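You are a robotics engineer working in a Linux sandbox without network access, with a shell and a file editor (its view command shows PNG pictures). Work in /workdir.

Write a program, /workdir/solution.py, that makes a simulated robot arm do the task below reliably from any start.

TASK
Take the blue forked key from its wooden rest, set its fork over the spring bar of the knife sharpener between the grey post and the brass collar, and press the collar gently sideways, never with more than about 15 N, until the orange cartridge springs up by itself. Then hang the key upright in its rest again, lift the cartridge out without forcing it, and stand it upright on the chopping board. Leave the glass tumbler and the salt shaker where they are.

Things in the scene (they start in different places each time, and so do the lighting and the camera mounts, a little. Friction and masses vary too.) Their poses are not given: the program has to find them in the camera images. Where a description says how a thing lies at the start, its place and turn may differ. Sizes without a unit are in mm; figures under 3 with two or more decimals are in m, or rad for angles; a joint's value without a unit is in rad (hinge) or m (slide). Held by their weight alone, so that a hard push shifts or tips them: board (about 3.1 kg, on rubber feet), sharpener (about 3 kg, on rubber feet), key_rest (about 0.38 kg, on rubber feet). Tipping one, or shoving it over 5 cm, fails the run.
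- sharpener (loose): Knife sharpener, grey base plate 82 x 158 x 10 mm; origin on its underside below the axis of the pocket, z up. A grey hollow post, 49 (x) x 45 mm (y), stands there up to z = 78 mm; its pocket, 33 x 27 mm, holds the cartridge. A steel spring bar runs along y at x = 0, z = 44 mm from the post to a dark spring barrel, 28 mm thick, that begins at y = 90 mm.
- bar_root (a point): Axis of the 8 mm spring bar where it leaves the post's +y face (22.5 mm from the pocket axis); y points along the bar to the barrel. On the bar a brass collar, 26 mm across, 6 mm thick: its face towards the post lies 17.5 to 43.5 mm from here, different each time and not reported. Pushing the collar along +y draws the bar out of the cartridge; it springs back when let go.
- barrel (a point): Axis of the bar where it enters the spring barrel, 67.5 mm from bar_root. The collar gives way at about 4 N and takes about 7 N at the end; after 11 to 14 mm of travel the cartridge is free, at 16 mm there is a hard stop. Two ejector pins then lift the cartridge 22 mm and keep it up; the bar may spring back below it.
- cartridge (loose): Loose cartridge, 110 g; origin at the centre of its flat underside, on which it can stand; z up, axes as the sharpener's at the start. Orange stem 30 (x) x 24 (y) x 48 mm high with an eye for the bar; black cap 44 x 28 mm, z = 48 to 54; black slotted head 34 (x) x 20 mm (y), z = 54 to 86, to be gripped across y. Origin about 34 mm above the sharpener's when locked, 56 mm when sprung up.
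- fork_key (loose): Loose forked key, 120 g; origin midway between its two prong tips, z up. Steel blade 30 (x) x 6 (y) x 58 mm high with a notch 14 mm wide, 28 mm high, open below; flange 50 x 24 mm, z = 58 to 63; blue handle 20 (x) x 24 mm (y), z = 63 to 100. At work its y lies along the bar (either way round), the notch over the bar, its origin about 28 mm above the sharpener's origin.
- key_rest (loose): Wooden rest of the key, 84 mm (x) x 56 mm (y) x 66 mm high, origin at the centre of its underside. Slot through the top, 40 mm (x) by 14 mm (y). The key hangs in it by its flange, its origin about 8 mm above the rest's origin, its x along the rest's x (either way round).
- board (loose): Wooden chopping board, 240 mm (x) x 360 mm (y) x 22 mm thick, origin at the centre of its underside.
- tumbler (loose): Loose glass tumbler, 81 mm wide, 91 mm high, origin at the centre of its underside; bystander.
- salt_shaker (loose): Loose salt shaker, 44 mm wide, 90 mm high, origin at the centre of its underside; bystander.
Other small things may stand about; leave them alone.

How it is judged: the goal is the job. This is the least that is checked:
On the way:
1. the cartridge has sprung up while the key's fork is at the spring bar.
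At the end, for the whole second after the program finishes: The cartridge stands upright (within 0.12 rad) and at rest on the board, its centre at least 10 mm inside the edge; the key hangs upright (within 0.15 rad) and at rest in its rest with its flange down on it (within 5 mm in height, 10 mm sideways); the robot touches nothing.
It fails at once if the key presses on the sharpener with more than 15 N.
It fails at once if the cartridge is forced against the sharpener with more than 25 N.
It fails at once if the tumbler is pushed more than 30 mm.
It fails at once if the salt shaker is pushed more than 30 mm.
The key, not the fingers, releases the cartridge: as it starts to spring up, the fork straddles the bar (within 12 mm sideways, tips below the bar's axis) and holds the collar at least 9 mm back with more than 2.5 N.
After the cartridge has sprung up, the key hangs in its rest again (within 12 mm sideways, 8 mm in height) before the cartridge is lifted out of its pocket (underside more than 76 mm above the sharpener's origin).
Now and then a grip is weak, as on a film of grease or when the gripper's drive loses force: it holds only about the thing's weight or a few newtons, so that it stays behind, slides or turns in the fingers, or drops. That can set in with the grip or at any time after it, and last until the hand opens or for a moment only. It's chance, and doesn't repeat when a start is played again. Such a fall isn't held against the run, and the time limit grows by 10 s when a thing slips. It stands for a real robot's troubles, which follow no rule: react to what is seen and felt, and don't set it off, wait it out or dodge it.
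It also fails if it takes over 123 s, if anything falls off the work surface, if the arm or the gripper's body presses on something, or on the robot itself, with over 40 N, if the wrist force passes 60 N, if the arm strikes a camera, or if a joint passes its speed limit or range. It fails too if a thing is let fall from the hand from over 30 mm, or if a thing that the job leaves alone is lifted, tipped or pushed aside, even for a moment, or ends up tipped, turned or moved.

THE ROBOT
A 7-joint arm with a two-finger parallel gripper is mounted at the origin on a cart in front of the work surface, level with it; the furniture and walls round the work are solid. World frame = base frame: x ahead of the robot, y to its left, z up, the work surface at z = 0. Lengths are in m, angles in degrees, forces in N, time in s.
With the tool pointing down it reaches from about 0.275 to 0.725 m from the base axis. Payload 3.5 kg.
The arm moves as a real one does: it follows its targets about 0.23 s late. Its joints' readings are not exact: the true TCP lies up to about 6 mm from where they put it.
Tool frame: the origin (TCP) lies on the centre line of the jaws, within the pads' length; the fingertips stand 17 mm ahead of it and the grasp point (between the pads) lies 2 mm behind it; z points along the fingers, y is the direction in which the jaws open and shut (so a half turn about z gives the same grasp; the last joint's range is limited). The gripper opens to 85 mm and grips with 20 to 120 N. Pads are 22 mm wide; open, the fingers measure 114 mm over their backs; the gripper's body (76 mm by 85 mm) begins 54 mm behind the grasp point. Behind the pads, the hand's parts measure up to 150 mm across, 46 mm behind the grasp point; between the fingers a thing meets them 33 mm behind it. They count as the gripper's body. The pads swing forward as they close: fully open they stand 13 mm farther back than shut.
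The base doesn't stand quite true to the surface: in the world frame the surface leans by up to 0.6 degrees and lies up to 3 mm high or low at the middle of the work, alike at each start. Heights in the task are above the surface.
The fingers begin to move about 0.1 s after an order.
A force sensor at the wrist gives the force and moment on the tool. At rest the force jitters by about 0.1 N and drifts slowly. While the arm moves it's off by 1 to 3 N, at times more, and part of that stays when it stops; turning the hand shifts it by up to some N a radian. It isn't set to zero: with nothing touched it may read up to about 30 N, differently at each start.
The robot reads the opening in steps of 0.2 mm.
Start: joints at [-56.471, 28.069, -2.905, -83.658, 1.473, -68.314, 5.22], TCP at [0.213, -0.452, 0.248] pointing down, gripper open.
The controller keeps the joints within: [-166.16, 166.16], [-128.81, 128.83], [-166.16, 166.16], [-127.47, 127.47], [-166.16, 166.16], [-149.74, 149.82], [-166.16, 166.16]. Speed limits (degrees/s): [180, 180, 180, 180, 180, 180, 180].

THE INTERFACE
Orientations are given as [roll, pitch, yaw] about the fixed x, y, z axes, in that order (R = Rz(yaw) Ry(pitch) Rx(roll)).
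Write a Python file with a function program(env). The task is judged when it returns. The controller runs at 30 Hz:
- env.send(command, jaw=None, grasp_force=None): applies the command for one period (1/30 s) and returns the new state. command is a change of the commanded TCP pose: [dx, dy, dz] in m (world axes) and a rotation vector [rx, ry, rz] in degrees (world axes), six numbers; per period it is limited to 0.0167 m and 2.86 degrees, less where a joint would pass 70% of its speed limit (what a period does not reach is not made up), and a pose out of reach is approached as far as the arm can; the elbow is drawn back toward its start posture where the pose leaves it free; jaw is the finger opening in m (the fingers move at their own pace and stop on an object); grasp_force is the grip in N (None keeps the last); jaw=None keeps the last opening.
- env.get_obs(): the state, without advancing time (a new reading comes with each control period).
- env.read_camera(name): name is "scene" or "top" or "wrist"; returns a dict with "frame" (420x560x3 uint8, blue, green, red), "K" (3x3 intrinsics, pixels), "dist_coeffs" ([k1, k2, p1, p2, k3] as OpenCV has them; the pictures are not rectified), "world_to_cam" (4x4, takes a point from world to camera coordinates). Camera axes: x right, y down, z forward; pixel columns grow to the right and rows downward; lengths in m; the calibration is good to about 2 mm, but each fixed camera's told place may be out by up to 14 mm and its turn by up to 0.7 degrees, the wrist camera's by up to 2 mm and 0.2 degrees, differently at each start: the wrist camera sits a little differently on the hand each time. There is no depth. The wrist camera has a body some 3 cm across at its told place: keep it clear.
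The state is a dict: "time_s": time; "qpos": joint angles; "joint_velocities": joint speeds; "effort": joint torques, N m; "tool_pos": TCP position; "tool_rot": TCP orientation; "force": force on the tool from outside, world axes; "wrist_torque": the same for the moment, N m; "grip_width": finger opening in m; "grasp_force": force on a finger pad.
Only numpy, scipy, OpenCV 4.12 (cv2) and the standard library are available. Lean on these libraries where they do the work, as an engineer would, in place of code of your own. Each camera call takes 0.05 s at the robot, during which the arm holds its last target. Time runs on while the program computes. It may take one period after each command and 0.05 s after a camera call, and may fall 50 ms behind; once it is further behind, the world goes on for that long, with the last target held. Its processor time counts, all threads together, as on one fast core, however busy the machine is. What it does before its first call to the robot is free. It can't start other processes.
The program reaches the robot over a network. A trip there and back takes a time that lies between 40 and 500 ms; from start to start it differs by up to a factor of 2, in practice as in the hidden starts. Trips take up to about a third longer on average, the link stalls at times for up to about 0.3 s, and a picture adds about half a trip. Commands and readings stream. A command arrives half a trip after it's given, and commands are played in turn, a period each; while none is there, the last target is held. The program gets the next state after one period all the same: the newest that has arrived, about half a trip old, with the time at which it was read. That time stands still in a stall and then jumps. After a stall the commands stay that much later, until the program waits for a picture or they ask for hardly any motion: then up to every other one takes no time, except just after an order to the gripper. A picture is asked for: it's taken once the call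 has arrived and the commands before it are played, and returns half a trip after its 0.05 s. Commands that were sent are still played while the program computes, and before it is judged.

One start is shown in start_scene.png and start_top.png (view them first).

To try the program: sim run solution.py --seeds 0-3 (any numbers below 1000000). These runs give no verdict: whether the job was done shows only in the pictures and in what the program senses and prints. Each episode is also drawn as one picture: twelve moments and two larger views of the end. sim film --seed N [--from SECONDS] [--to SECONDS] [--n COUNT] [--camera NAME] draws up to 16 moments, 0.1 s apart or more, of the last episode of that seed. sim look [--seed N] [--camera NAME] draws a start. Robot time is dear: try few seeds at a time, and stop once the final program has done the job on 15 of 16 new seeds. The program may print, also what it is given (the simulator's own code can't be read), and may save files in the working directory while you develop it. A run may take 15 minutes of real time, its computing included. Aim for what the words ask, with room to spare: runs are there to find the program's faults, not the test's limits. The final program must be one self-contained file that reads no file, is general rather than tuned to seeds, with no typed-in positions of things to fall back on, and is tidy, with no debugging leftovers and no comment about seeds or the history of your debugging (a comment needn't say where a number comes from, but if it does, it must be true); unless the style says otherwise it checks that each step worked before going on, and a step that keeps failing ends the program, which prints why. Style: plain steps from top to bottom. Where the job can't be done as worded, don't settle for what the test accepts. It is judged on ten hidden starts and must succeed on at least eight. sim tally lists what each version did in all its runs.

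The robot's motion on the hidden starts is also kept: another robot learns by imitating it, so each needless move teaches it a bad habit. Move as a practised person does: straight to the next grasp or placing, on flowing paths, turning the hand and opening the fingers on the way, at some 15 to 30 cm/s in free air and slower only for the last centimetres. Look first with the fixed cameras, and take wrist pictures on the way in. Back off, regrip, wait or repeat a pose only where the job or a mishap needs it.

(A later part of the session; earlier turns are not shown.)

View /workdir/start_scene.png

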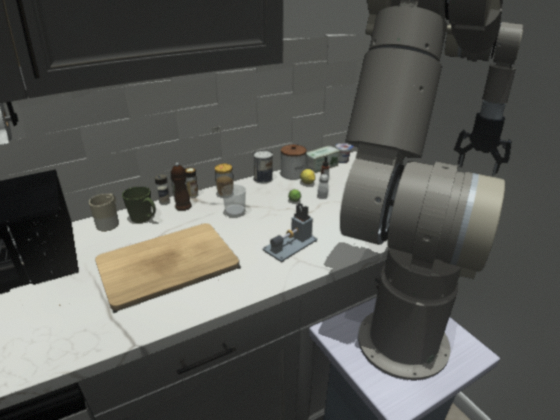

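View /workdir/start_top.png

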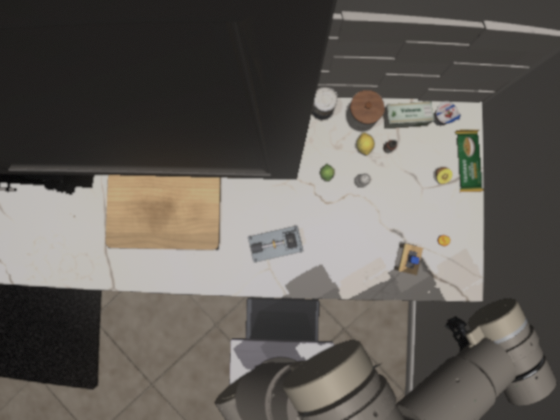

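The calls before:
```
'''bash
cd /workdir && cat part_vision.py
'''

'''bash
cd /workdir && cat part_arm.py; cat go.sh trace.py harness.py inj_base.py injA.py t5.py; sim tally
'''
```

```text
"""Unlock a knife sharpener's cartridge with the forked key, hang the key up, and stand the cartridge on the board.

The top camera gives rough places. The wrist camera refines them on the way in, by fitting the known shapes of
the things to the edges in its pictures. Poses are 4 x 4 matrices; lengths are in m and angles in degrees.
The steps of the job are in do_job(), at the end.
"""
import itertools
from collections import namedtuple

import cv2
import numpy as np
from scipy.interpolate import make_interp_spline
from scipy.spatial.transform import Rotation, Slerp

cv2.setNumThreads(1)

MM = 0.001
UP = np.array([0.0, 0.0, 1.0])
REACH = (0.275, 0.725)

KEY_IN_REST = 8 * MM        # the key's origin above the rest's
LOCKED = 34 * MM            # the cartridge's origin above the sharpener's
SPRUNG = 56 * MM
PLATE_MIDDLE = 47 * MM      # along the sharpener's y
BOARD_TOP = 22 * MM


class Failure(Exception):
    """A step did not work and cannot be put right."""


class Lost(Exception):
    """A thing is not in the hand, or not where it was put, and must be looked for."""


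# ------------------------------------------------------------------ poses (4 x 4)

def pose(x=0.0, y=0.0, z=0.0, roll=0.0, pitch=0.0, yaw=0.0):
    T = np.eye(4)
    T[:3, :3] = Rotation.from_euler("xyz", [roll, pitch, yaw], degrees=True).as_matrix()
    T[:3, 3] = x, y, z
    return T


inv = np.linalg.inv


def apply(T, points):
    return np.asarray(points) @ T[:3, :3].T + T[:3, 3]


def shifted(T, offset):
    moved = T.copy()
    moved[:3, 3] += offset
    return moved


def at_height(T, z):
    return shifted(T, UP * (z - T[2, 3]))


def yaw_of(T):
    return np.degrees(np.arctan2(T[1, 0], T[0, 0]))


def tilt_of(T):
    return np.degrees(np.arccos(np.clip(T[2, 2], -1, 1)))


def level(T):
    return pose(*T[:3, 3], yaw=yaw_of(T))


def distance(A, B):
    """How far apart two poses are, seen from above."""
    return np.linalg.norm((A - B)[:2, 3])


def turn_between(A, B):
    """Rotation vector (degrees, world axes) that turns pose A into pose B."""
    return Rotation.from_matrix(B[:3, :3] @ A[:3, :3].T).as_rotvec(degrees=True)


def turned(T, turn):
    """T turned on the spot by a rotation vector in world axes."""
    result = T.copy()
    result[:3, :3] = Rotation.from_rotvec(turn, degrees=True).as_matrix() @ T[:3, :3]
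    return result


def between(A, B, share):
    return turned(shifted(A, share * (B - A)[:3, 3]), share * turn_between(A, B))


# ------------------------------------------------------------------ shapes: lists of convex parts, sizes in mm

Part = namedtuple("Part", "corners colour")


def box(colour, size_x, size_y, z0, z1, x=0.0, y=0.0, bevel=0.0):
    half = np.array([size_x, size_y, z1 - z0]) / 2
    corners = [np.multiply(signs, half - bevel * (1 - axis)) for signs in itertools.product((-1, 1), repeat=3) for axis in np.eye(3)]
    return Part((np.unique(corners, axis=0) + [x, y, (z0 + z1) / 2]) * MM, colour)


def rod(colour, diameter, y0, y1, z=44.0):
    angles = np.linspace(0, 2 * np.pi, 16, endpoint=False)
    return Part(np.array([(diameter / 2 * np.cos(a), y, z + diameter / 2 * np.sin(a)) for a in angles for y in (y0, y1)]) * MM, colour)


def raised(shape, height):
    return [Part(part.corners + UP * height, part.colour) for part in shape]


HANDLE, FLANGE = box("blue", 20, 24, 63, 100, bevel=1.2), box("dark", 50, 24, 58, 63)
KEY = [HANDLE, FLANGE, box("steel", 30, 6, 28, 58), box("steel", 8, 6, 0, 29, x=-11), box("steel", 8, 6, 0, 29, x=11)]
REST = [box("wood", 84, 56, 60, 66)]
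STEM, CAP, HEAD = box("orange", 30, 24, 0, 48), box("black", 44, 28, 48, 54, bevel=0.8), box("black", 34, 20, 54, 86, bevel=0.8)
CARTRIDGE = [STEM, CAP, HEAD]
PLATE, BARREL = box("grey", 82, 158, 0, 10, y=PLATE_MIDDLE / MM), rod("dark", 28, 90, 122)
SHARPENER = [PLATE, BARREL, box("grey", 49, 45, 10, 78), rod("steel", 8, 22.5, 90)]
COLLAR = [rod("brass", 26, 0, 6)]


def inside(shape, T, points, margin):
    """Does any of the world points lie within `margin` of the bounds of a part?"""
    local = apply(inv(T), points)
    return any(np.all((local > part.corners.min(0) - margin) & (local < part.corners.max(0) + margin), axis=-1).any() for part in shape)


def hand_shape(opening):
    """The fingers and their linkage in the tool frame."""
    gap = opening / MM / 2
    fingers = [box("hand", 23, 15, -22, 18, y=side * (gap + 8.5)) for side in (-1, 1)]
    links = [box("hand", 36, 50, -66, -14, y=side * (gap + 28)) for side in (-1, 1)]
    return fingers + links + [box("hand", 40, 150, -100, -66)]


def hand_bulk(opening):
    """Points that fill the whole hand in the tool frame, with its body, the wrist and the camera."""
    parts = hand_shape(opening)[:4] + [box("hand", 78, 86, -260, -56), box("hand", 36, 36, -143, -107, x=74, y=8)]
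    grids = [np.meshgrid(*(np.linspace(low, high, int((high - low) / 0.012) + 2) for low, high in zip(part.corners.min(0), part.corners.max(0))))
             for part in parts]
    return np.vstack([np.stack(grid, -1).reshape(-1, 3) for grid in grids])


# ------------------------------------------------------------------ vision

def blueness(image):
    blue, green, red = cv2.split(image)
    return (blue - np.maximum(red, green)) / (blue + 0.1)


def ramp(values, low, high):
    return np.clip((values - low) / (high - low), 0, 1)


class View:
    """One picture, with its geometry, edge map and colour maps."""

    def __init__(self, shot):
        self.frame = shot["frame"]
        self.K = np.asarray(shot["K"], float)
        self.dist = np.asarray(shot["dist_coeffs"], float)
        self.camera = inv(shot["world_to_cam"])
        self.smooth = cv2.GaussianBlur(self.frame.astype(np.float32), (0, 0), 0.8)
        dx = cv2.Sobel(self.smooth, -1, 1, 0, scale=1 / 8)
        dy = cv2.Sobel(self.smooth, -1, 0, 1, scale=1 / 8)
        self.tensor = cv2.merge([cv2.transform(product, np.ones((1, 3))) for product in (dx * dx, dx * dy, dy * dy)])
        image = self.smooth / np.float32(np.percentile(self.smooth[::8, ::8, 1], 90))
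        blue, green, red = cv2.split(image)
        self.colours = {"blue": ramp(blueness(image), 0.1, 0.25),
                        "orange": ramp((red - green) / (red + 0.1), 0.25, 0.4),
                        "brass": ramp((np.minimum(red, green) - blue) / (green + 0.1), 0.1, 0.3),
                        "black": ramp(np.maximum(green, red), 0.65, 0.4)}

    def project(self, points, T=np.eye(4)):
        """Pixels of points given in frame T, and their derivatives by those points."""
        to_camera = inv(self.camera) @ T
        pixels, jacobian = cv2.projectPoints(apply(to_camera, points), np.zeros(3), np.zeros(3), self.K, self.dist)
        return pixels[:, 0], jacobian[:, 3:6].reshape(-1, 2, 3) @ to_camera[:3, :3]

    def on_plane(self, pixels, z):
        """Where the rays through the pixels meet the level plane at height z."""
        flat = cv2.undistortPoints(np.asarray(pixels, float).reshape(-1, 1, 2), self.K, self.dist)[:, 0]
        rays = np.c_[flat, np.ones(len(flat))] @ self.camera[:3, :3].T
        return self.camera[:3, 3] + rays * ((z - self.camera[2, 3]) / rays[:, 2:])

    def crossings(self, points, shape, T):
        """For each part and world point: does the line of sight cross the part's bounds, and does it before the point."""
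        to_part = inv(T)
        eye = apply(to_part, self.camera[:3, 3])
        rays = apply(to_part, points) - eye + 1e-12
        bounds = np.array([(part.corners.min(0) + 0.3 * MM, part.corners.max(0) - 0.3 * MM) for part in shape])
        ends = (bounds[:, :, None] - eye) / rays
        enter, leave = ends.min(1).max(2), ends.max(1).min(2)
        crossed = (enter < leave) & (leave > 0)
        return crossed, crossed & (enter < 1)

    def outline(self, shape, T, covers=(), spacing=3.0):
        """Visible points on the outlines of a shape's parts, their outward normals in the picture, and their colours."""
        starts, ends, sides, owners = [], [], [], []
        for index, part in enumerate(shape):
            pixels = self.project(part.corners, T)[0]
            hull = cv2.convexHull(pixels.astype(np.float32), returnPoints=False).ravel()
            following = np.roll(hull, -1)
            starts.append(part.corners[hull])
            ends.append(part.corners[following])
            sides.append(pixels[following] - pixels[hull])
            owners.append(np.full(len(hull), index))
        starts, ends, sides, owners = map(np.concatenate, (starts, ends, sides, owners))
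        lengths = np.hypot(*sides.T) + 1e-9
        counts = np.clip(np.round(lengths / spacing), 0, 200).astype(int)
        side = np.repeat(np.arange(len(counts)), counts)
        if len(side) == 0:
            return np.zeros((0, 3)), np.zeros((0, 2)), np.zeros(0, str)
        share = (np.arange(len(side)) - (np.cumsum(counts) - counts)[side] + 0.5) / counts[side]
        points = starts[side] + share[:, None] * (ends - starts)[side]
        normals, owners = (sides[:, ::-1] * [1, -1] / lengths[:, None])[side], owners[side]
        colours = np.array([part.colour for part in shape])

        pixels, world = self.project(points, T)[0], apply(T, points)
        seen = np.all((pixels > 3) & (pixels < np.array(self.frame.shape[1::-1]) - 4), axis=1)
        crossed, hidden = self.crossings(world, shape, T)
        blended = crossed & (colours[:, None] == colours[owners])
        seen &= ~np.any((hidden | blended) & (np.arange(len(shape))[:, None] != owners), axis=0)
        for cover in covers:
            seen &= ~self.crossings(world, *cover)[1].any(0)
        return points[seen], normals[seen], colours[owners][seen]

    def edges(self, pixels, normals, colours, interpolation=cv2.INTER_LINEAR):
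        """At pixels (n x m x 2): the gradient along the normals, and how like an edge of that colour it is, 0 to 1."""
        xx, xy, yy = cv2.split(cv2.remap(self.tensor, pixels.astype(np.float32), None, interpolation))
        nx, ny = normals.astype(np.float32).T[:, :, None]
        across = nx * nx * xx + 2 * nx * ny * xy + ny * ny * yy
        across, along = np.sqrt(np.maximum([across, xx + yy - across], 0))
        merit = np.tanh(np.maximum(across - 2 * along - 0.5, 0) / 4)
        for colour, image in self.colours.items():
            rows = colours == colour
            if rows.any():
                inside, outside = (cv2.remap(image, (pixels[rows] + offset * normals[rows, None]).astype(np.float32), None,
                                             cv2.INTER_LINEAR) for offset in (-2, 2))
                merit[rows] *= 0.2 + 0.8 * (inside if colour == "black" else np.maximum(inside - outside, 0))
        return across, merit

    def match(self, shape, T, covers=()):
        """How well a shape's outline lies on edges, 0 to 1."""
        points, normals, colours = self.outline(shape, T, covers)
        if len(points) < 10:
            return 0.0
        return float(self.edges(self.project(points, T)[0][:, None], normals, colours)[1].mean())

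    def slide(self, shape, guess, reach, covers=()):
        """Slide a guessed pose over the picture by up to `reach` pixels; returns the best pose and its match."""
        points, normals, colours = self.outline(shape, guess, covers, spacing=5.0)
        if len(points) < 10:
            return guess, 0.0
        steps = np.arange(-reach, reach + 0.1, 2.0)
        shifts = np.stack(np.meshgrid(steps, steps), -1).reshape(-1, 2)
        pixels = self.project(points, guess)[0]
        scores = self.edges(pixels[:, None] + shifts, normals, colours)[1].mean(0)
        centre = pixels.mean(0)
        before, after = self.on_plane([centre, centre + shifts[scores.argmax()]], apply(guess, points)[:, 2].mean())
        return shifted(guess, after - before), scores.max()

    def fit(self, shape, guess, doubt, covers=(), reaches=(4, 3, 2, 2)):
        """Pull a shape's outline onto the picture's edges; returns the pose and its match.

        doubt: how far the guess may be out along (mm) and about (degrees) its own x, y, z.
        """
        scale = np.r_[np.multiply(doubt[:3], MM), np.radians(doubt[3:])]
        T, total = guess.copy(), np.zeros(6)
        for reach in reaches:
            points, normals, colours = self.outline(shape, T, covers)
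            if len(points) < 10:
                return guess, 0.0
            pixels, by_point = self.project(points, T)
            steps = np.arange(-reach, reach + 0.1, 0.25)
            across, merit = self.edges(pixels[:, None] + steps[:, None] * normals[:, None], normals, colours, cv2.INTER_CUBIC)
            merit = merit[:, 1:-1] * (across[:, 1:-1] >= across[:, :-2]) * (across[:, 1:-1] > across[:, 2:])
            choice = (merit * np.exp(-0.5 * (steps[1:-1] / reach) ** 2)).argmax(1)
            gaps, trust = steps[1:-1][choice], merit[np.arange(len(choice)), choice]
            push = np.einsum("ni,nij->nj", normals, by_point)
            J = np.c_[push, np.cross(points, push)] * scale
            step = np.zeros(6)
            for _ in range(5):
                weights = trust / (1 + ((gaps - J @ step) / (0.3 * reach)) ** 2)
                step = np.linalg.solve(J.T @ (J * weights[:, None]) + np.eye(6), J.T @ (weights * gaps) - total)
            total += step
            T = T @ pose(*(step * scale)[:3], *np.degrees((step * scale)[3:]))
        return T, self.match(shape, T, covers)

    def locate(self, shape, guesses, reach, doubt, covers=(), finalists=1):
        """Slide all the guesses, fit the best few; returns the best pose and its match."""
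        slid = sorted((self.slide(shape, guess, reach, covers) for guess in guesses), key=lambda found: -found[1])
        return max((self.fit(shape, T, doubt, covers) for T, _ in slid[:finalists]), key=lambda found: found[1])

    def patches(self, part, z):
        """Where, at height z, there are patches of a part's colour and of about its size."""
        mask = cv2.morphologyEx((self.colours[part.colour] > 0.6).astype(np.uint8), cv2.MORPH_OPEN, np.ones((3, 3)))
        _, _, stats, centres = cv2.connectedComponentsWithStats(mask)
        areas = stats[:, cv2.CC_STAT_AREA] * ((self.camera[2, 3] - z) / self.K[0, 0] / MM) ** 2
        return [centre for centre, area in zip(centres[1:], areas[1:]) if 100 < area < 4000]


class Plan:
    """The top picture redrawn as a map of the level plane at height z, its colours relative to the counter's."""

    CELL = 3 * MM

    def __init__(self, view, z):
        x, y = np.arange(0.15, 0.85, self.CELL), np.arange(-0.8, 0.8, self.CELL)
        self.points = np.stack(np.meshgrid(x, y, [z], indexing="ij"), -1)[:, :, 0]
        to_camera = inv(view.camera)
        homography = np.c_[to_camera[:3, :2] * self.CELL, apply(to_camera, self.points[0, 0])][:, [1, 0, 2]]
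        maps = cv2.initUndistortRectifyMap(view.K, view.dist, inv(homography), np.eye(3), (len(y), len(x)), cv2.CV_32FC1)
        self.image = cv2.remap(view.smooth, *maps, cv2.INTER_LINEAR)
        radius = np.hypot(self.points[..., 0], self.points[..., 1])
        self.in_reach = (radius > REACH[0]) & (radius < REACH[1])
        grey = self.image.mean(2)
        counter = self.in_reach & (grey > np.percentile(grey[self.in_reach], 75))
        self.image /= np.median(self.image[counter], axis=0)


def largest_blob(mask):
    count, labels, stats, _ = cv2.connectedComponentsWithStats(mask.astype(np.uint8))
    return labels == 1 + stats[1:, cv2.CC_STAT_AREA].argmax() if count > 1 else mask


def survey_rest(top):
    """Rough pose of the key's rest, from the blue handle and the outline round it."""
    plan = Plan(top, 0.1)
    blue = cv2.blur(blueness(plan.image), (3, 3)) * plan.in_reach
    if blue.max() < 0.1:
        raise Failure("the key is not in the top picture")
    x, y, _ = plan.points[largest_blob(blue > 0.6 * blue.max())].mean(0)
    guesses = [pose(x, y, yaw=yaw) for yaw in range(-90, 90, 6)]
    return top.locate(REST + raised([HANDLE, FLANGE], KEY_IN_REST), guesses, 2, (5, 5, 0, 0, 0, 5))[0]


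def survey_sharpener(top, rest):
    """Rough pose of the sharpener: its pattern of greys proposes, its outline decides."""
    plan = Plan(top, 0.04)
    grey = np.log(plan.image.mean(2) + 0.2)
    grey -= cv2.GaussianBlur(grey, (0, 0), 8)
    free = plan.in_reach & (np.linalg.norm(plan.points - rest[:3, 3], axis=2) > 0.09)
    size = 65
    cells = (np.arange(size) - size // 2) * plan.CELL
    x, y = np.meshgrid(cells, cells + PLATE_MIDDLE, indexing="ij")
    pattern = np.zeros((size, size), np.float32)
    for part, shade in ((PLATE, -0.4), (BARREL, -0.9), (CAP, -1.3)):
        low, high = part.corners.min(0), part.corners.max(0)
        pattern[(abs(x) < high[0]) & (y > low[1]) & (y < high[1])] = shade
    pattern -= cv2.GaussianBlur(pattern, (0, 0), 8)
    proposals = []
    for yaw in range(-180, 180, 10):
        turned = cv2.warpAffine(pattern, cv2.getRotationMatrix2D((size // 2, size // 2), yaw, 1), (size, size))
        scores = np.pad(cv2.matchTemplate(grey, turned, cv2.TM_CCOEFF_NORMED), size // 2) * free
        x, y, _ = plan.points.reshape(-1, 3)[scores.argmax()]
        proposals.append((scores.max(), pose(x, y, yaw=yaw) @ pose(y=-PLATE_MIDDLE)))
    shape = [PLATE, BARREL] + raised([CAP], LOCKED)
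    fits = []
    for likeness, T in sorted(proposals, key=lambda proposal: -proposal[0])[:5]:
        T, match = top.locate(shape, [T], 4, (5, 5, 0, 0, 0, 8))
        fits.append((likeness * match, T))
    score, T = max(fits, key=lambda fit: fit[0])
    if score < 0.15:
        raise Failure("the sharpener is not in the top picture")
    return T


def survey_board(top):
    """Pose and shape of as much of the chopping board as the top camera sees."""
    plan = Plan(top, BOARD_TOP)
    blue, _, red = cv2.split(plan.image)
    wood = ((red > 1.3 * blue) & (red > 0.25)).astype(np.uint8)
    wood = largest_blob(cv2.morphologyEx(wood, cv2.MORPH_OPEN, np.ones((7, 7))))
    centre, size, yaw = cv2.minAreaRect((plan.points[wood][:, :2] / MM).astype(np.float32)) if wood.any() else (0, (0, 0), 0)
    if min(size) < 120 or max(size) > 420:
        raise Failure("the chopping board cannot be made out in the top picture")
    return pose(*np.multiply(centre, MM), yaw=yaw), [box("wood", *size, 0, BOARD_TOP / MM)]


def survey_cabinet(top):
    """The near right corner of the dark wall cabinet over the counter, at the height at which the wrist passes it."""
    grey = cv2.medianBlur(cv2.cvtColor(top.frame, cv2.COLOR_BGR2GRAY), 11)
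    dark = (grey < 0.5 * np.percentile(grey, 90)).astype(np.uint8)
    rows, columns = np.nonzero(largest_blob(cv2.morphologyEx(dark, cv2.MORPH_OPEN, np.ones((81, 141)), borderValue=0)))
    if len(rows) == 0:
        raise Failure("the wall cabinet cannot be made out in the top picture")
    points = top.on_plane(np.c_[columns, rows][rows > rows.max() - 10] + 1.0, 0.52)
    return pose(points[:, 0].min(), points[:, 1].min())
```

```text


# ------------------------------------------------------------------ the arm

PERIOD = 1 / 30
START = (0.213, -0.452, 0.248)      # the TCP as commanded at the start; the first reading is some mm off
FAST = 0.25                         # m/s in free air
TURN_RATE = 70.0                    # degrees/s
FINGER_ROOM = 30 * MM               # how much wider than a thing the fingers open

SHOULDER_HEIGHT, UPPER_ARM, FOREARM, WRIST_TO_TCP = 0.345, 0.417, 0.331, 0.344
ELBOW_OFFSET, WRIST_OFFSET = 0.020, 0.076           # sideways steps of the links
WRIST_HOUSING, WRIST_RADIUS = (-0.03, 0.135), 0.043     # the housing's ends along the sixth joint's axis


def postures(places, turns):
    """For tool poses with the elbow up: the elbow's bend and the three wrist angles, the wrist's centre, its housing's axis."""
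    wrists = places - turns.apply(UP * WRIST_TO_TCP)
    axes = np.cross(UP, wrists) / np.hypot(*wrists.T[:2])[:, None]
    for _ in range(3):
        x, y, z = (wrists + WRIST_OFFSET * axes - UP * SHOULDER_HEIGHT).T
        out = np.hypot(x, y)
        bend = np.arccos(np.clip((out ** 2 + z ** 2 - UPPER_ARM ** 2 - FOREARM ** 2) / (2 * UPPER_ARM * FOREARM), -1, 1))
        shoulder = np.arctan2(out, z) - np.arctan2(FOREARM * np.sin(bend), UPPER_ARM + FOREARM * np.cos(bend))
        forearms = Rotation.from_euler("ZY", np.c_[np.arctan2(y, x) - ELBOW_OFFSET / out, shoulder + bend])
        angles = (forearms.inv() * turns * Rotation.from_rotvec(UP * np.pi)).as_euler("ZYZ")
        axes = forearms.apply(np.c_[-np.sin(angles[:, 0]), np.cos(angles[:, 0]), np.zeros(len(angles))])
    return np.degrees(np.c_[bend, angles]), wrists, axes


def interpolate(times, poses, clock):
    """Places and rotations at the clock's times, on straight lines between the poses."""
    poses = np.array(poses)
    return make_interp_spline(times, poses[:, :3, 3], k=1)(clock), Slerp(times, Rotation.from_matrix(poses[:, :3, :3]))(clock)


def arch(start, goal, clear, top, bow):
    """Legs that rise straight to height `clear`, cross at `top`, bowed towards the robot by up to `bow`, and end on `goal`."""
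    if distance(start, goal) < 0.025:
        return [(at_height(start, max(start[2, 3], goal[2, 3])), 0.18), (goal, 0.15)]
    lead = min(0.25, 0.03 / distance(start, goal))
    crossing = []
    for share, depth in ((lead, 0.6), (0.3, 1), (0.7, 1), (1 - lead, 0.3)):
        tool = at_height(between(start, goal, share), top)
        tool[0, 3] = min(tool[0, 3], max(start[0, 3], goal[0, 3]) - bow * depth)
        crossing.append((tool, FAST))
    return [(at_height(start, max(clear, start[2, 3])), 0.18), *crossing, (goal, FAST)]


def waypoints(legs):
    return [tool for tool, _ in legs]


class Arm:
    """Streams smooth motions and keeps track of the commanded pose."""

    def __init__(self, env):
        self.env = env
        self.state = env.get_obs()
        self.target = pose(*START, roll=180, yaw=yaw_of(self.tool))
        self.jaw = self.grip_force = None
        self.held_width = self.held_force = 0.0
        self.camera_mount = inv(self.tool) @ inv(env.read_camera("wrist")["world_to_cam"])
        self.camera_correction = np.eye(4)

    @property
    def tool(self):
        return pose(*self.state["tool_pos"], *self.state["tool_rot"])

    @property
    def force(self):
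        return np.array(self.state["force"])

    @property
    def torque(self):
        return np.array(self.state["wrist_torque"])

    @property
    def opening(self):
        return self.state["grip_width"]

    def step(self, target):
        command = np.r_[target[:3, 3] - self.target[:3, 3], turn_between(self.target, target)]
        self.state = self.env.send(command, jaw=self.jaw, grasp_force=self.grip_force)
        self.jaw = self.grip_force = None
        self.target = target

    def hold(self, seconds):
        for _ in range(round(seconds / PERIOD)):
            self.step(self.target)

    def grip_is_weak(self):
        return self.state["grasp_force"] < 0.6 * self.held_force

    def check_grip(self):
        if self.opening < self.held_width - 8 * MM:
            self.open_fingers()
            raise Lost("it slipped out of the fingers")

    def open_fingers(self):
        self.jaw, self.held_width = self.held_width + FINGER_ROOM, 0.0

    def move(self, *legs, until=None):
        """Run through (pose, speed) legs with rounded corners. Returns True if `until` broke the move off."""
        poses, times = [self.target], [0.0]
        for goal, speed in legs:
            way, turn = np.linalg.norm((goal - poses[-1])[:3, 3]), np.linalg.norm(turn_between(poses[-1], goal))
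            poses.append(goal)
            times.append(times[-1] + max(way / speed, turn / TURN_RATE, 1e-6))
        clock = np.clip(np.arange(-8 * PERIOD, times[-1] + 10 * PERIOD, PERIOD), 0, times[-1])
        places, turns = interpolate(times, poses, clock)
        window = np.hanning(11)
        for first in range(len(clock) - len(window) + 1):
            near = slice(first, first + len(window))
            target = pose(*np.average(places[near], 0, window))
            target[:3, :3] = turns[near].mean(window).as_matrix()
            self.step(target)
            self.check_grip()
            if until and until():
                return True
        return False

    def look(self, settle=0.3):
        """A wrist picture, once the lagging arm has caught up; it knows where the hand was, and what the hand hides."""
        self.hold(settle)
        view = View(self.env.read_camera("wrist"))
        self.step(self.target)
        self.check_grip()
        view.tool = view.camera @ inv(self.camera_mount)
        view.camera = view.tool @ self.camera_correction @ self.camera_mount
        view.hand = [(hand_shape(self.opening), view.tool)]
        return view

    def grip(self, force, width):
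        """Close the fingers on something `width` wide."""
        self.hold(0.25)
        self.jaw, self.grip_force = 0.0, force
        steady, last = 0, self.state
        for _ in range(60):
            self.step(self.target)
            if self.state["time_s"] > last["time_s"]:
                still = abs(self.opening - last["grip_width"]) < 0.3 * MM and self.opening < width + 5 * MM
                steady, last = steady + 1 if still else 0, self.state
            if steady == 2:
                break
        self.held_width, self.held_force = width, force
        if abs(self.opening - width) > 5 * MM:
            self.release()
            raise Lost("the fingers missed it")

    def feel_down(self, goal, speed):
        """Move slowly until something resists; returns whether it did."""
        free = self.force
        if not self.move((goal, speed), until=lambda: (self.force - free)[2] > 3):
            return False
        self.step(at_height(self.target, self.tool[2, 3] + 0.5 * MM))
        return True

    def release(self):
        self.open_fingers()
        self.hold(0.35)
cat part_vision.py part_arm.py part_task.py trace.py $2 harness.py > dev.py; sim run dev.py --seeds $1 | sed -E 's/([0-9]\.[0-9]{2})[0-9]+/\1/g; s/ +/ /g; s/array//g; s/np.float64//g'


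sh=lambda T:np.r_[T[:3,3]*1000,Rotation.from_matrix(T[:3,:3]).as_euler('xyz',degrees=True)].round(1)
np.set_printoptions(precision=1,suppress=True,linewidth=200)
def _wrap(name,fmt):
    f=getattr(Job,name)
    def g(self,*a,**k):
        before=self.grasp
        r=f(self,*a,**k);print(f"  [{self.arm.state['time_s']:.1f}]",name,fmt(self,r,a,before));return r
    setattr(Job,name,g)
_l=View.locate
def _loc(self,*a,**k):
    r=_l(self,*a,**k);Q.append(round(r[1],2));return r
Q=[];View.locate=_loc
_wrap('see_in_hand',lambda s,r,a,b:(bool(r),sh(b@inv(s.grasp)),Q[-2:]))
_wrap('see_collar',lambda s,r,a,b:(round(float(r)*1000,1),sh(s.sharpener),Q[-2:]))
_wrap('see_key_in_rest',lambda s,r,a,b:(r,sh(inv(s.rest)@s.key_seat),Q[-1]))
_wrap('see_cartridge_in_pocket',lambda s,r,a,b:(None if r is None else sh(inv(s.sharpener)@r),Q[-1]))
_wrap('least_detour',lambda s,r,a,b:r)
_wrap('see_fallen',lambda s,r,a,b:(sh(r[0]),round(r[1],2)))
_wrap('plan_pick_up',lambda s,r,a,b:r and (sh(r[0]),r[1],sh(r[2]@inv(a[0])@r[0])))
_wrap('stand_cartridge',lambda s,r,a,b:(sh(inv(s.stand)@s.loose),Q[-1]))


import pickle, os
class Rec:
    def __init__(s,env): s.env=env;s.log=[];s.pics=[];s.cmd=np.zeros(3)
    def get_obs(s): return s.env.get_obs()
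    def send(s,c,jaw=None,grasp_force=None):
        o=s.env.send(c,jaw=jaw,grasp_force=grasp_force);s.cmd=s.cmd+np.array(c[:3]);s.log.append((s.cmd,o,jaw));return o
    def read_camera(s,n):
        c=s.env.read_camera(n);s.pics.append((n,c,s.env.get_obs(),len(s.log)));return c
_program=program
def program(env):
    r=Rec(env)
    try: _program(r)
    finally:
        k=len([f for f in os.listdir('data') if f.startswith('run')]);print('saved run',k)
        pickle.dump((r.log,r.pics),open(f'data/run{k}.pkl','wb'))

_step=Arm.step;S={'n':0,'job':None}
_init=Job.__init__
def _i(self,env): S['job']=self;S['n']=0;_init(self,env)
Job.__init__=_i
def step(self,target):
    j=S['job']
    if S['n']==0 and self.held_width and WHEN(j,self):
        S['n']=1;self.jaw=.032;print('  INJECT drop',self.state['time_s'],target[:3,3]*1000)
    elif 0<S['n']<12:
        S['n']+=1
        if S['n']==10 and self.held_width:self.jaw=0.
    if 0<S['n']<22 and S['n']>=12:S['n']+=1
    _step(self,target)
Arm.step=step
_w=Arm.grip_is_weak
Arm.grip_is_weak=lambda s:S["n"] not in range(1,22) and _w(s)

_step=Arm.step;S={'n':0,'job':None}
_init=Job.__init__
def _i(self,env): S['job']=self;S['n']=0;_init(self,env)
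Job.__init__=_i
def step(self,target):
    j=S['job']
    if S['n']==0 and self.held_width and WHEN(j,self):
        S['n']=1;self.jaw=.032;print('  INJECT drop',self.state['time_s'],target[:3,3]*1000)
    elif 0<S['n']<12:
        S['n']+=1
        if S['n']==10 and self.held_width:self.jaw=0.
    if 0<S['n']<22 and S['n']>=12:S['n']+=1
    _step(self,target)
Arm.step=step
_w=Arm.grip_is_weak
Arm.grip_is_weak=lambda s:S["n"] not in range(1,22) and _w(s)
WHEN=lambda j,a: not j.sprung and distance(a.target,j.rest)>.12
import sys,time
from solution import *
from dv import *
ims=[]
for r in map(int,sys.argv[1:]):
    log,pics=pickle.load(open(f'data/run{r}.pkl','rb'))
    class E:
        def get_obs(s):return log[0][1]
        def read_camera(s,n):return pics[1 if n=='top' else 0][1]
    j=Job(E());M=j.arm.camera_mount
    def V(i):
        v=View(pics[i][1]);v.tool=v.camera@inv(M);v.hand=[(hand_shape(pics[i][2]['grip_width']),v.tool)];return v
    v=V(2);rest=v.locate(REST + raised([HANDLE, FLANGE], KEY_IN_REST), [j.rest], 60, STANDING, v.hand)[0]
    e=(rest-j.rest)[:3,3]*[1,1,0];j.sharpener,j.board,j.cabinet=(shifted(T,e) for T in(j.sharpener,j.board,j.cabinet));j.rest=level(rest);j.see_key_in_rest(v)
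    v=V(-1);j.arm.target=v.tool;t=time.process_time();T,q=j.see_fallen(v,KEY,v.tool);print(show(T),tilt_of(T),q,time.process_time()-t)
    ims.append(draw(v,[(KEY,T,v.hand)]))
    goals=[j.key_seat,j.key_seat@pose(yaw=180)];p=j.plan_pick_up(T,KEY,HANDLE,goals);print(p and show(p[0]))
    j.loose=T
    def pu(shape,part,force,grip,w,goal):print('relocate',show(grip),show(goal@inv(T)@grip),time.process_time()-t);raise Lost
    j.pick_up=pu
    try:j.lay_on_board(KEY,HANDLE,goals,50)
    except (Lost,Failure) as e:print(e)
mont(ims,2)
version 1, probe.py: 1 runs, on seeds 0; peak wrist force 0 N, highest fall 0 mm, largest shift of a thing to be left alone 0 mm
version 2, probe.py: 1 runs, on seeds 0; peak wrist force 1 N, highest fall 0 mm, largest shift of a thing to be left alone 0 mm
version 3, dev.py: 1 runs, on seeds 0; peak wrist force 8 N, highest fall 0 mm, largest shift of a thing to be left alone 0 mm
version 4, dev.py: 3 runs, on seeds 1-3; peak wrist force 31 N, highest fall 0 mm, largest shift of a thing to be left alone 0 mm
version 5, dev.py: 3 runs, on seeds 1,6,47; peak wrist force 40 N, highest fall 0 mm, largest shift of a thing to be left alone 0 mm
version 6, dev.py: 8 runs, on seeds 8-9,20,23,25,33-35; peak wrist force 61 N, highest fall 0 mm, largest shift of a thing to be left alone 0 mm
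version 7, dev.py: 2 runs, on seeds 8,47; peak wrist force 21 N, highest fall 0 mm, largest shift of a thing to be left alone 0 mm
version 8, dev.py: 1 runs, on seeds 3; peak wrist force 9 N, highest fall 118 mm, largest shift of a thing to be left alone 0 mm
version 9, dev.py: 1 runs, on seeds 47; peak wrist force 11 N, highest fall 0 mm, largest shift of a thing to be left alone 0 mm
version 10, dev.py: 1 runs, on seeds 3; peak wrist force 8 N, highest fall 126 mm, largest shift of a thing to be left alone 0 mm
version 11, dev.py: 2 runs, on seeds 3-4; peak wrist force 23 N, highest fall 109 mm, largest shift of a thing to be left alone 0 mm
The program as it stands hasn't run.
```

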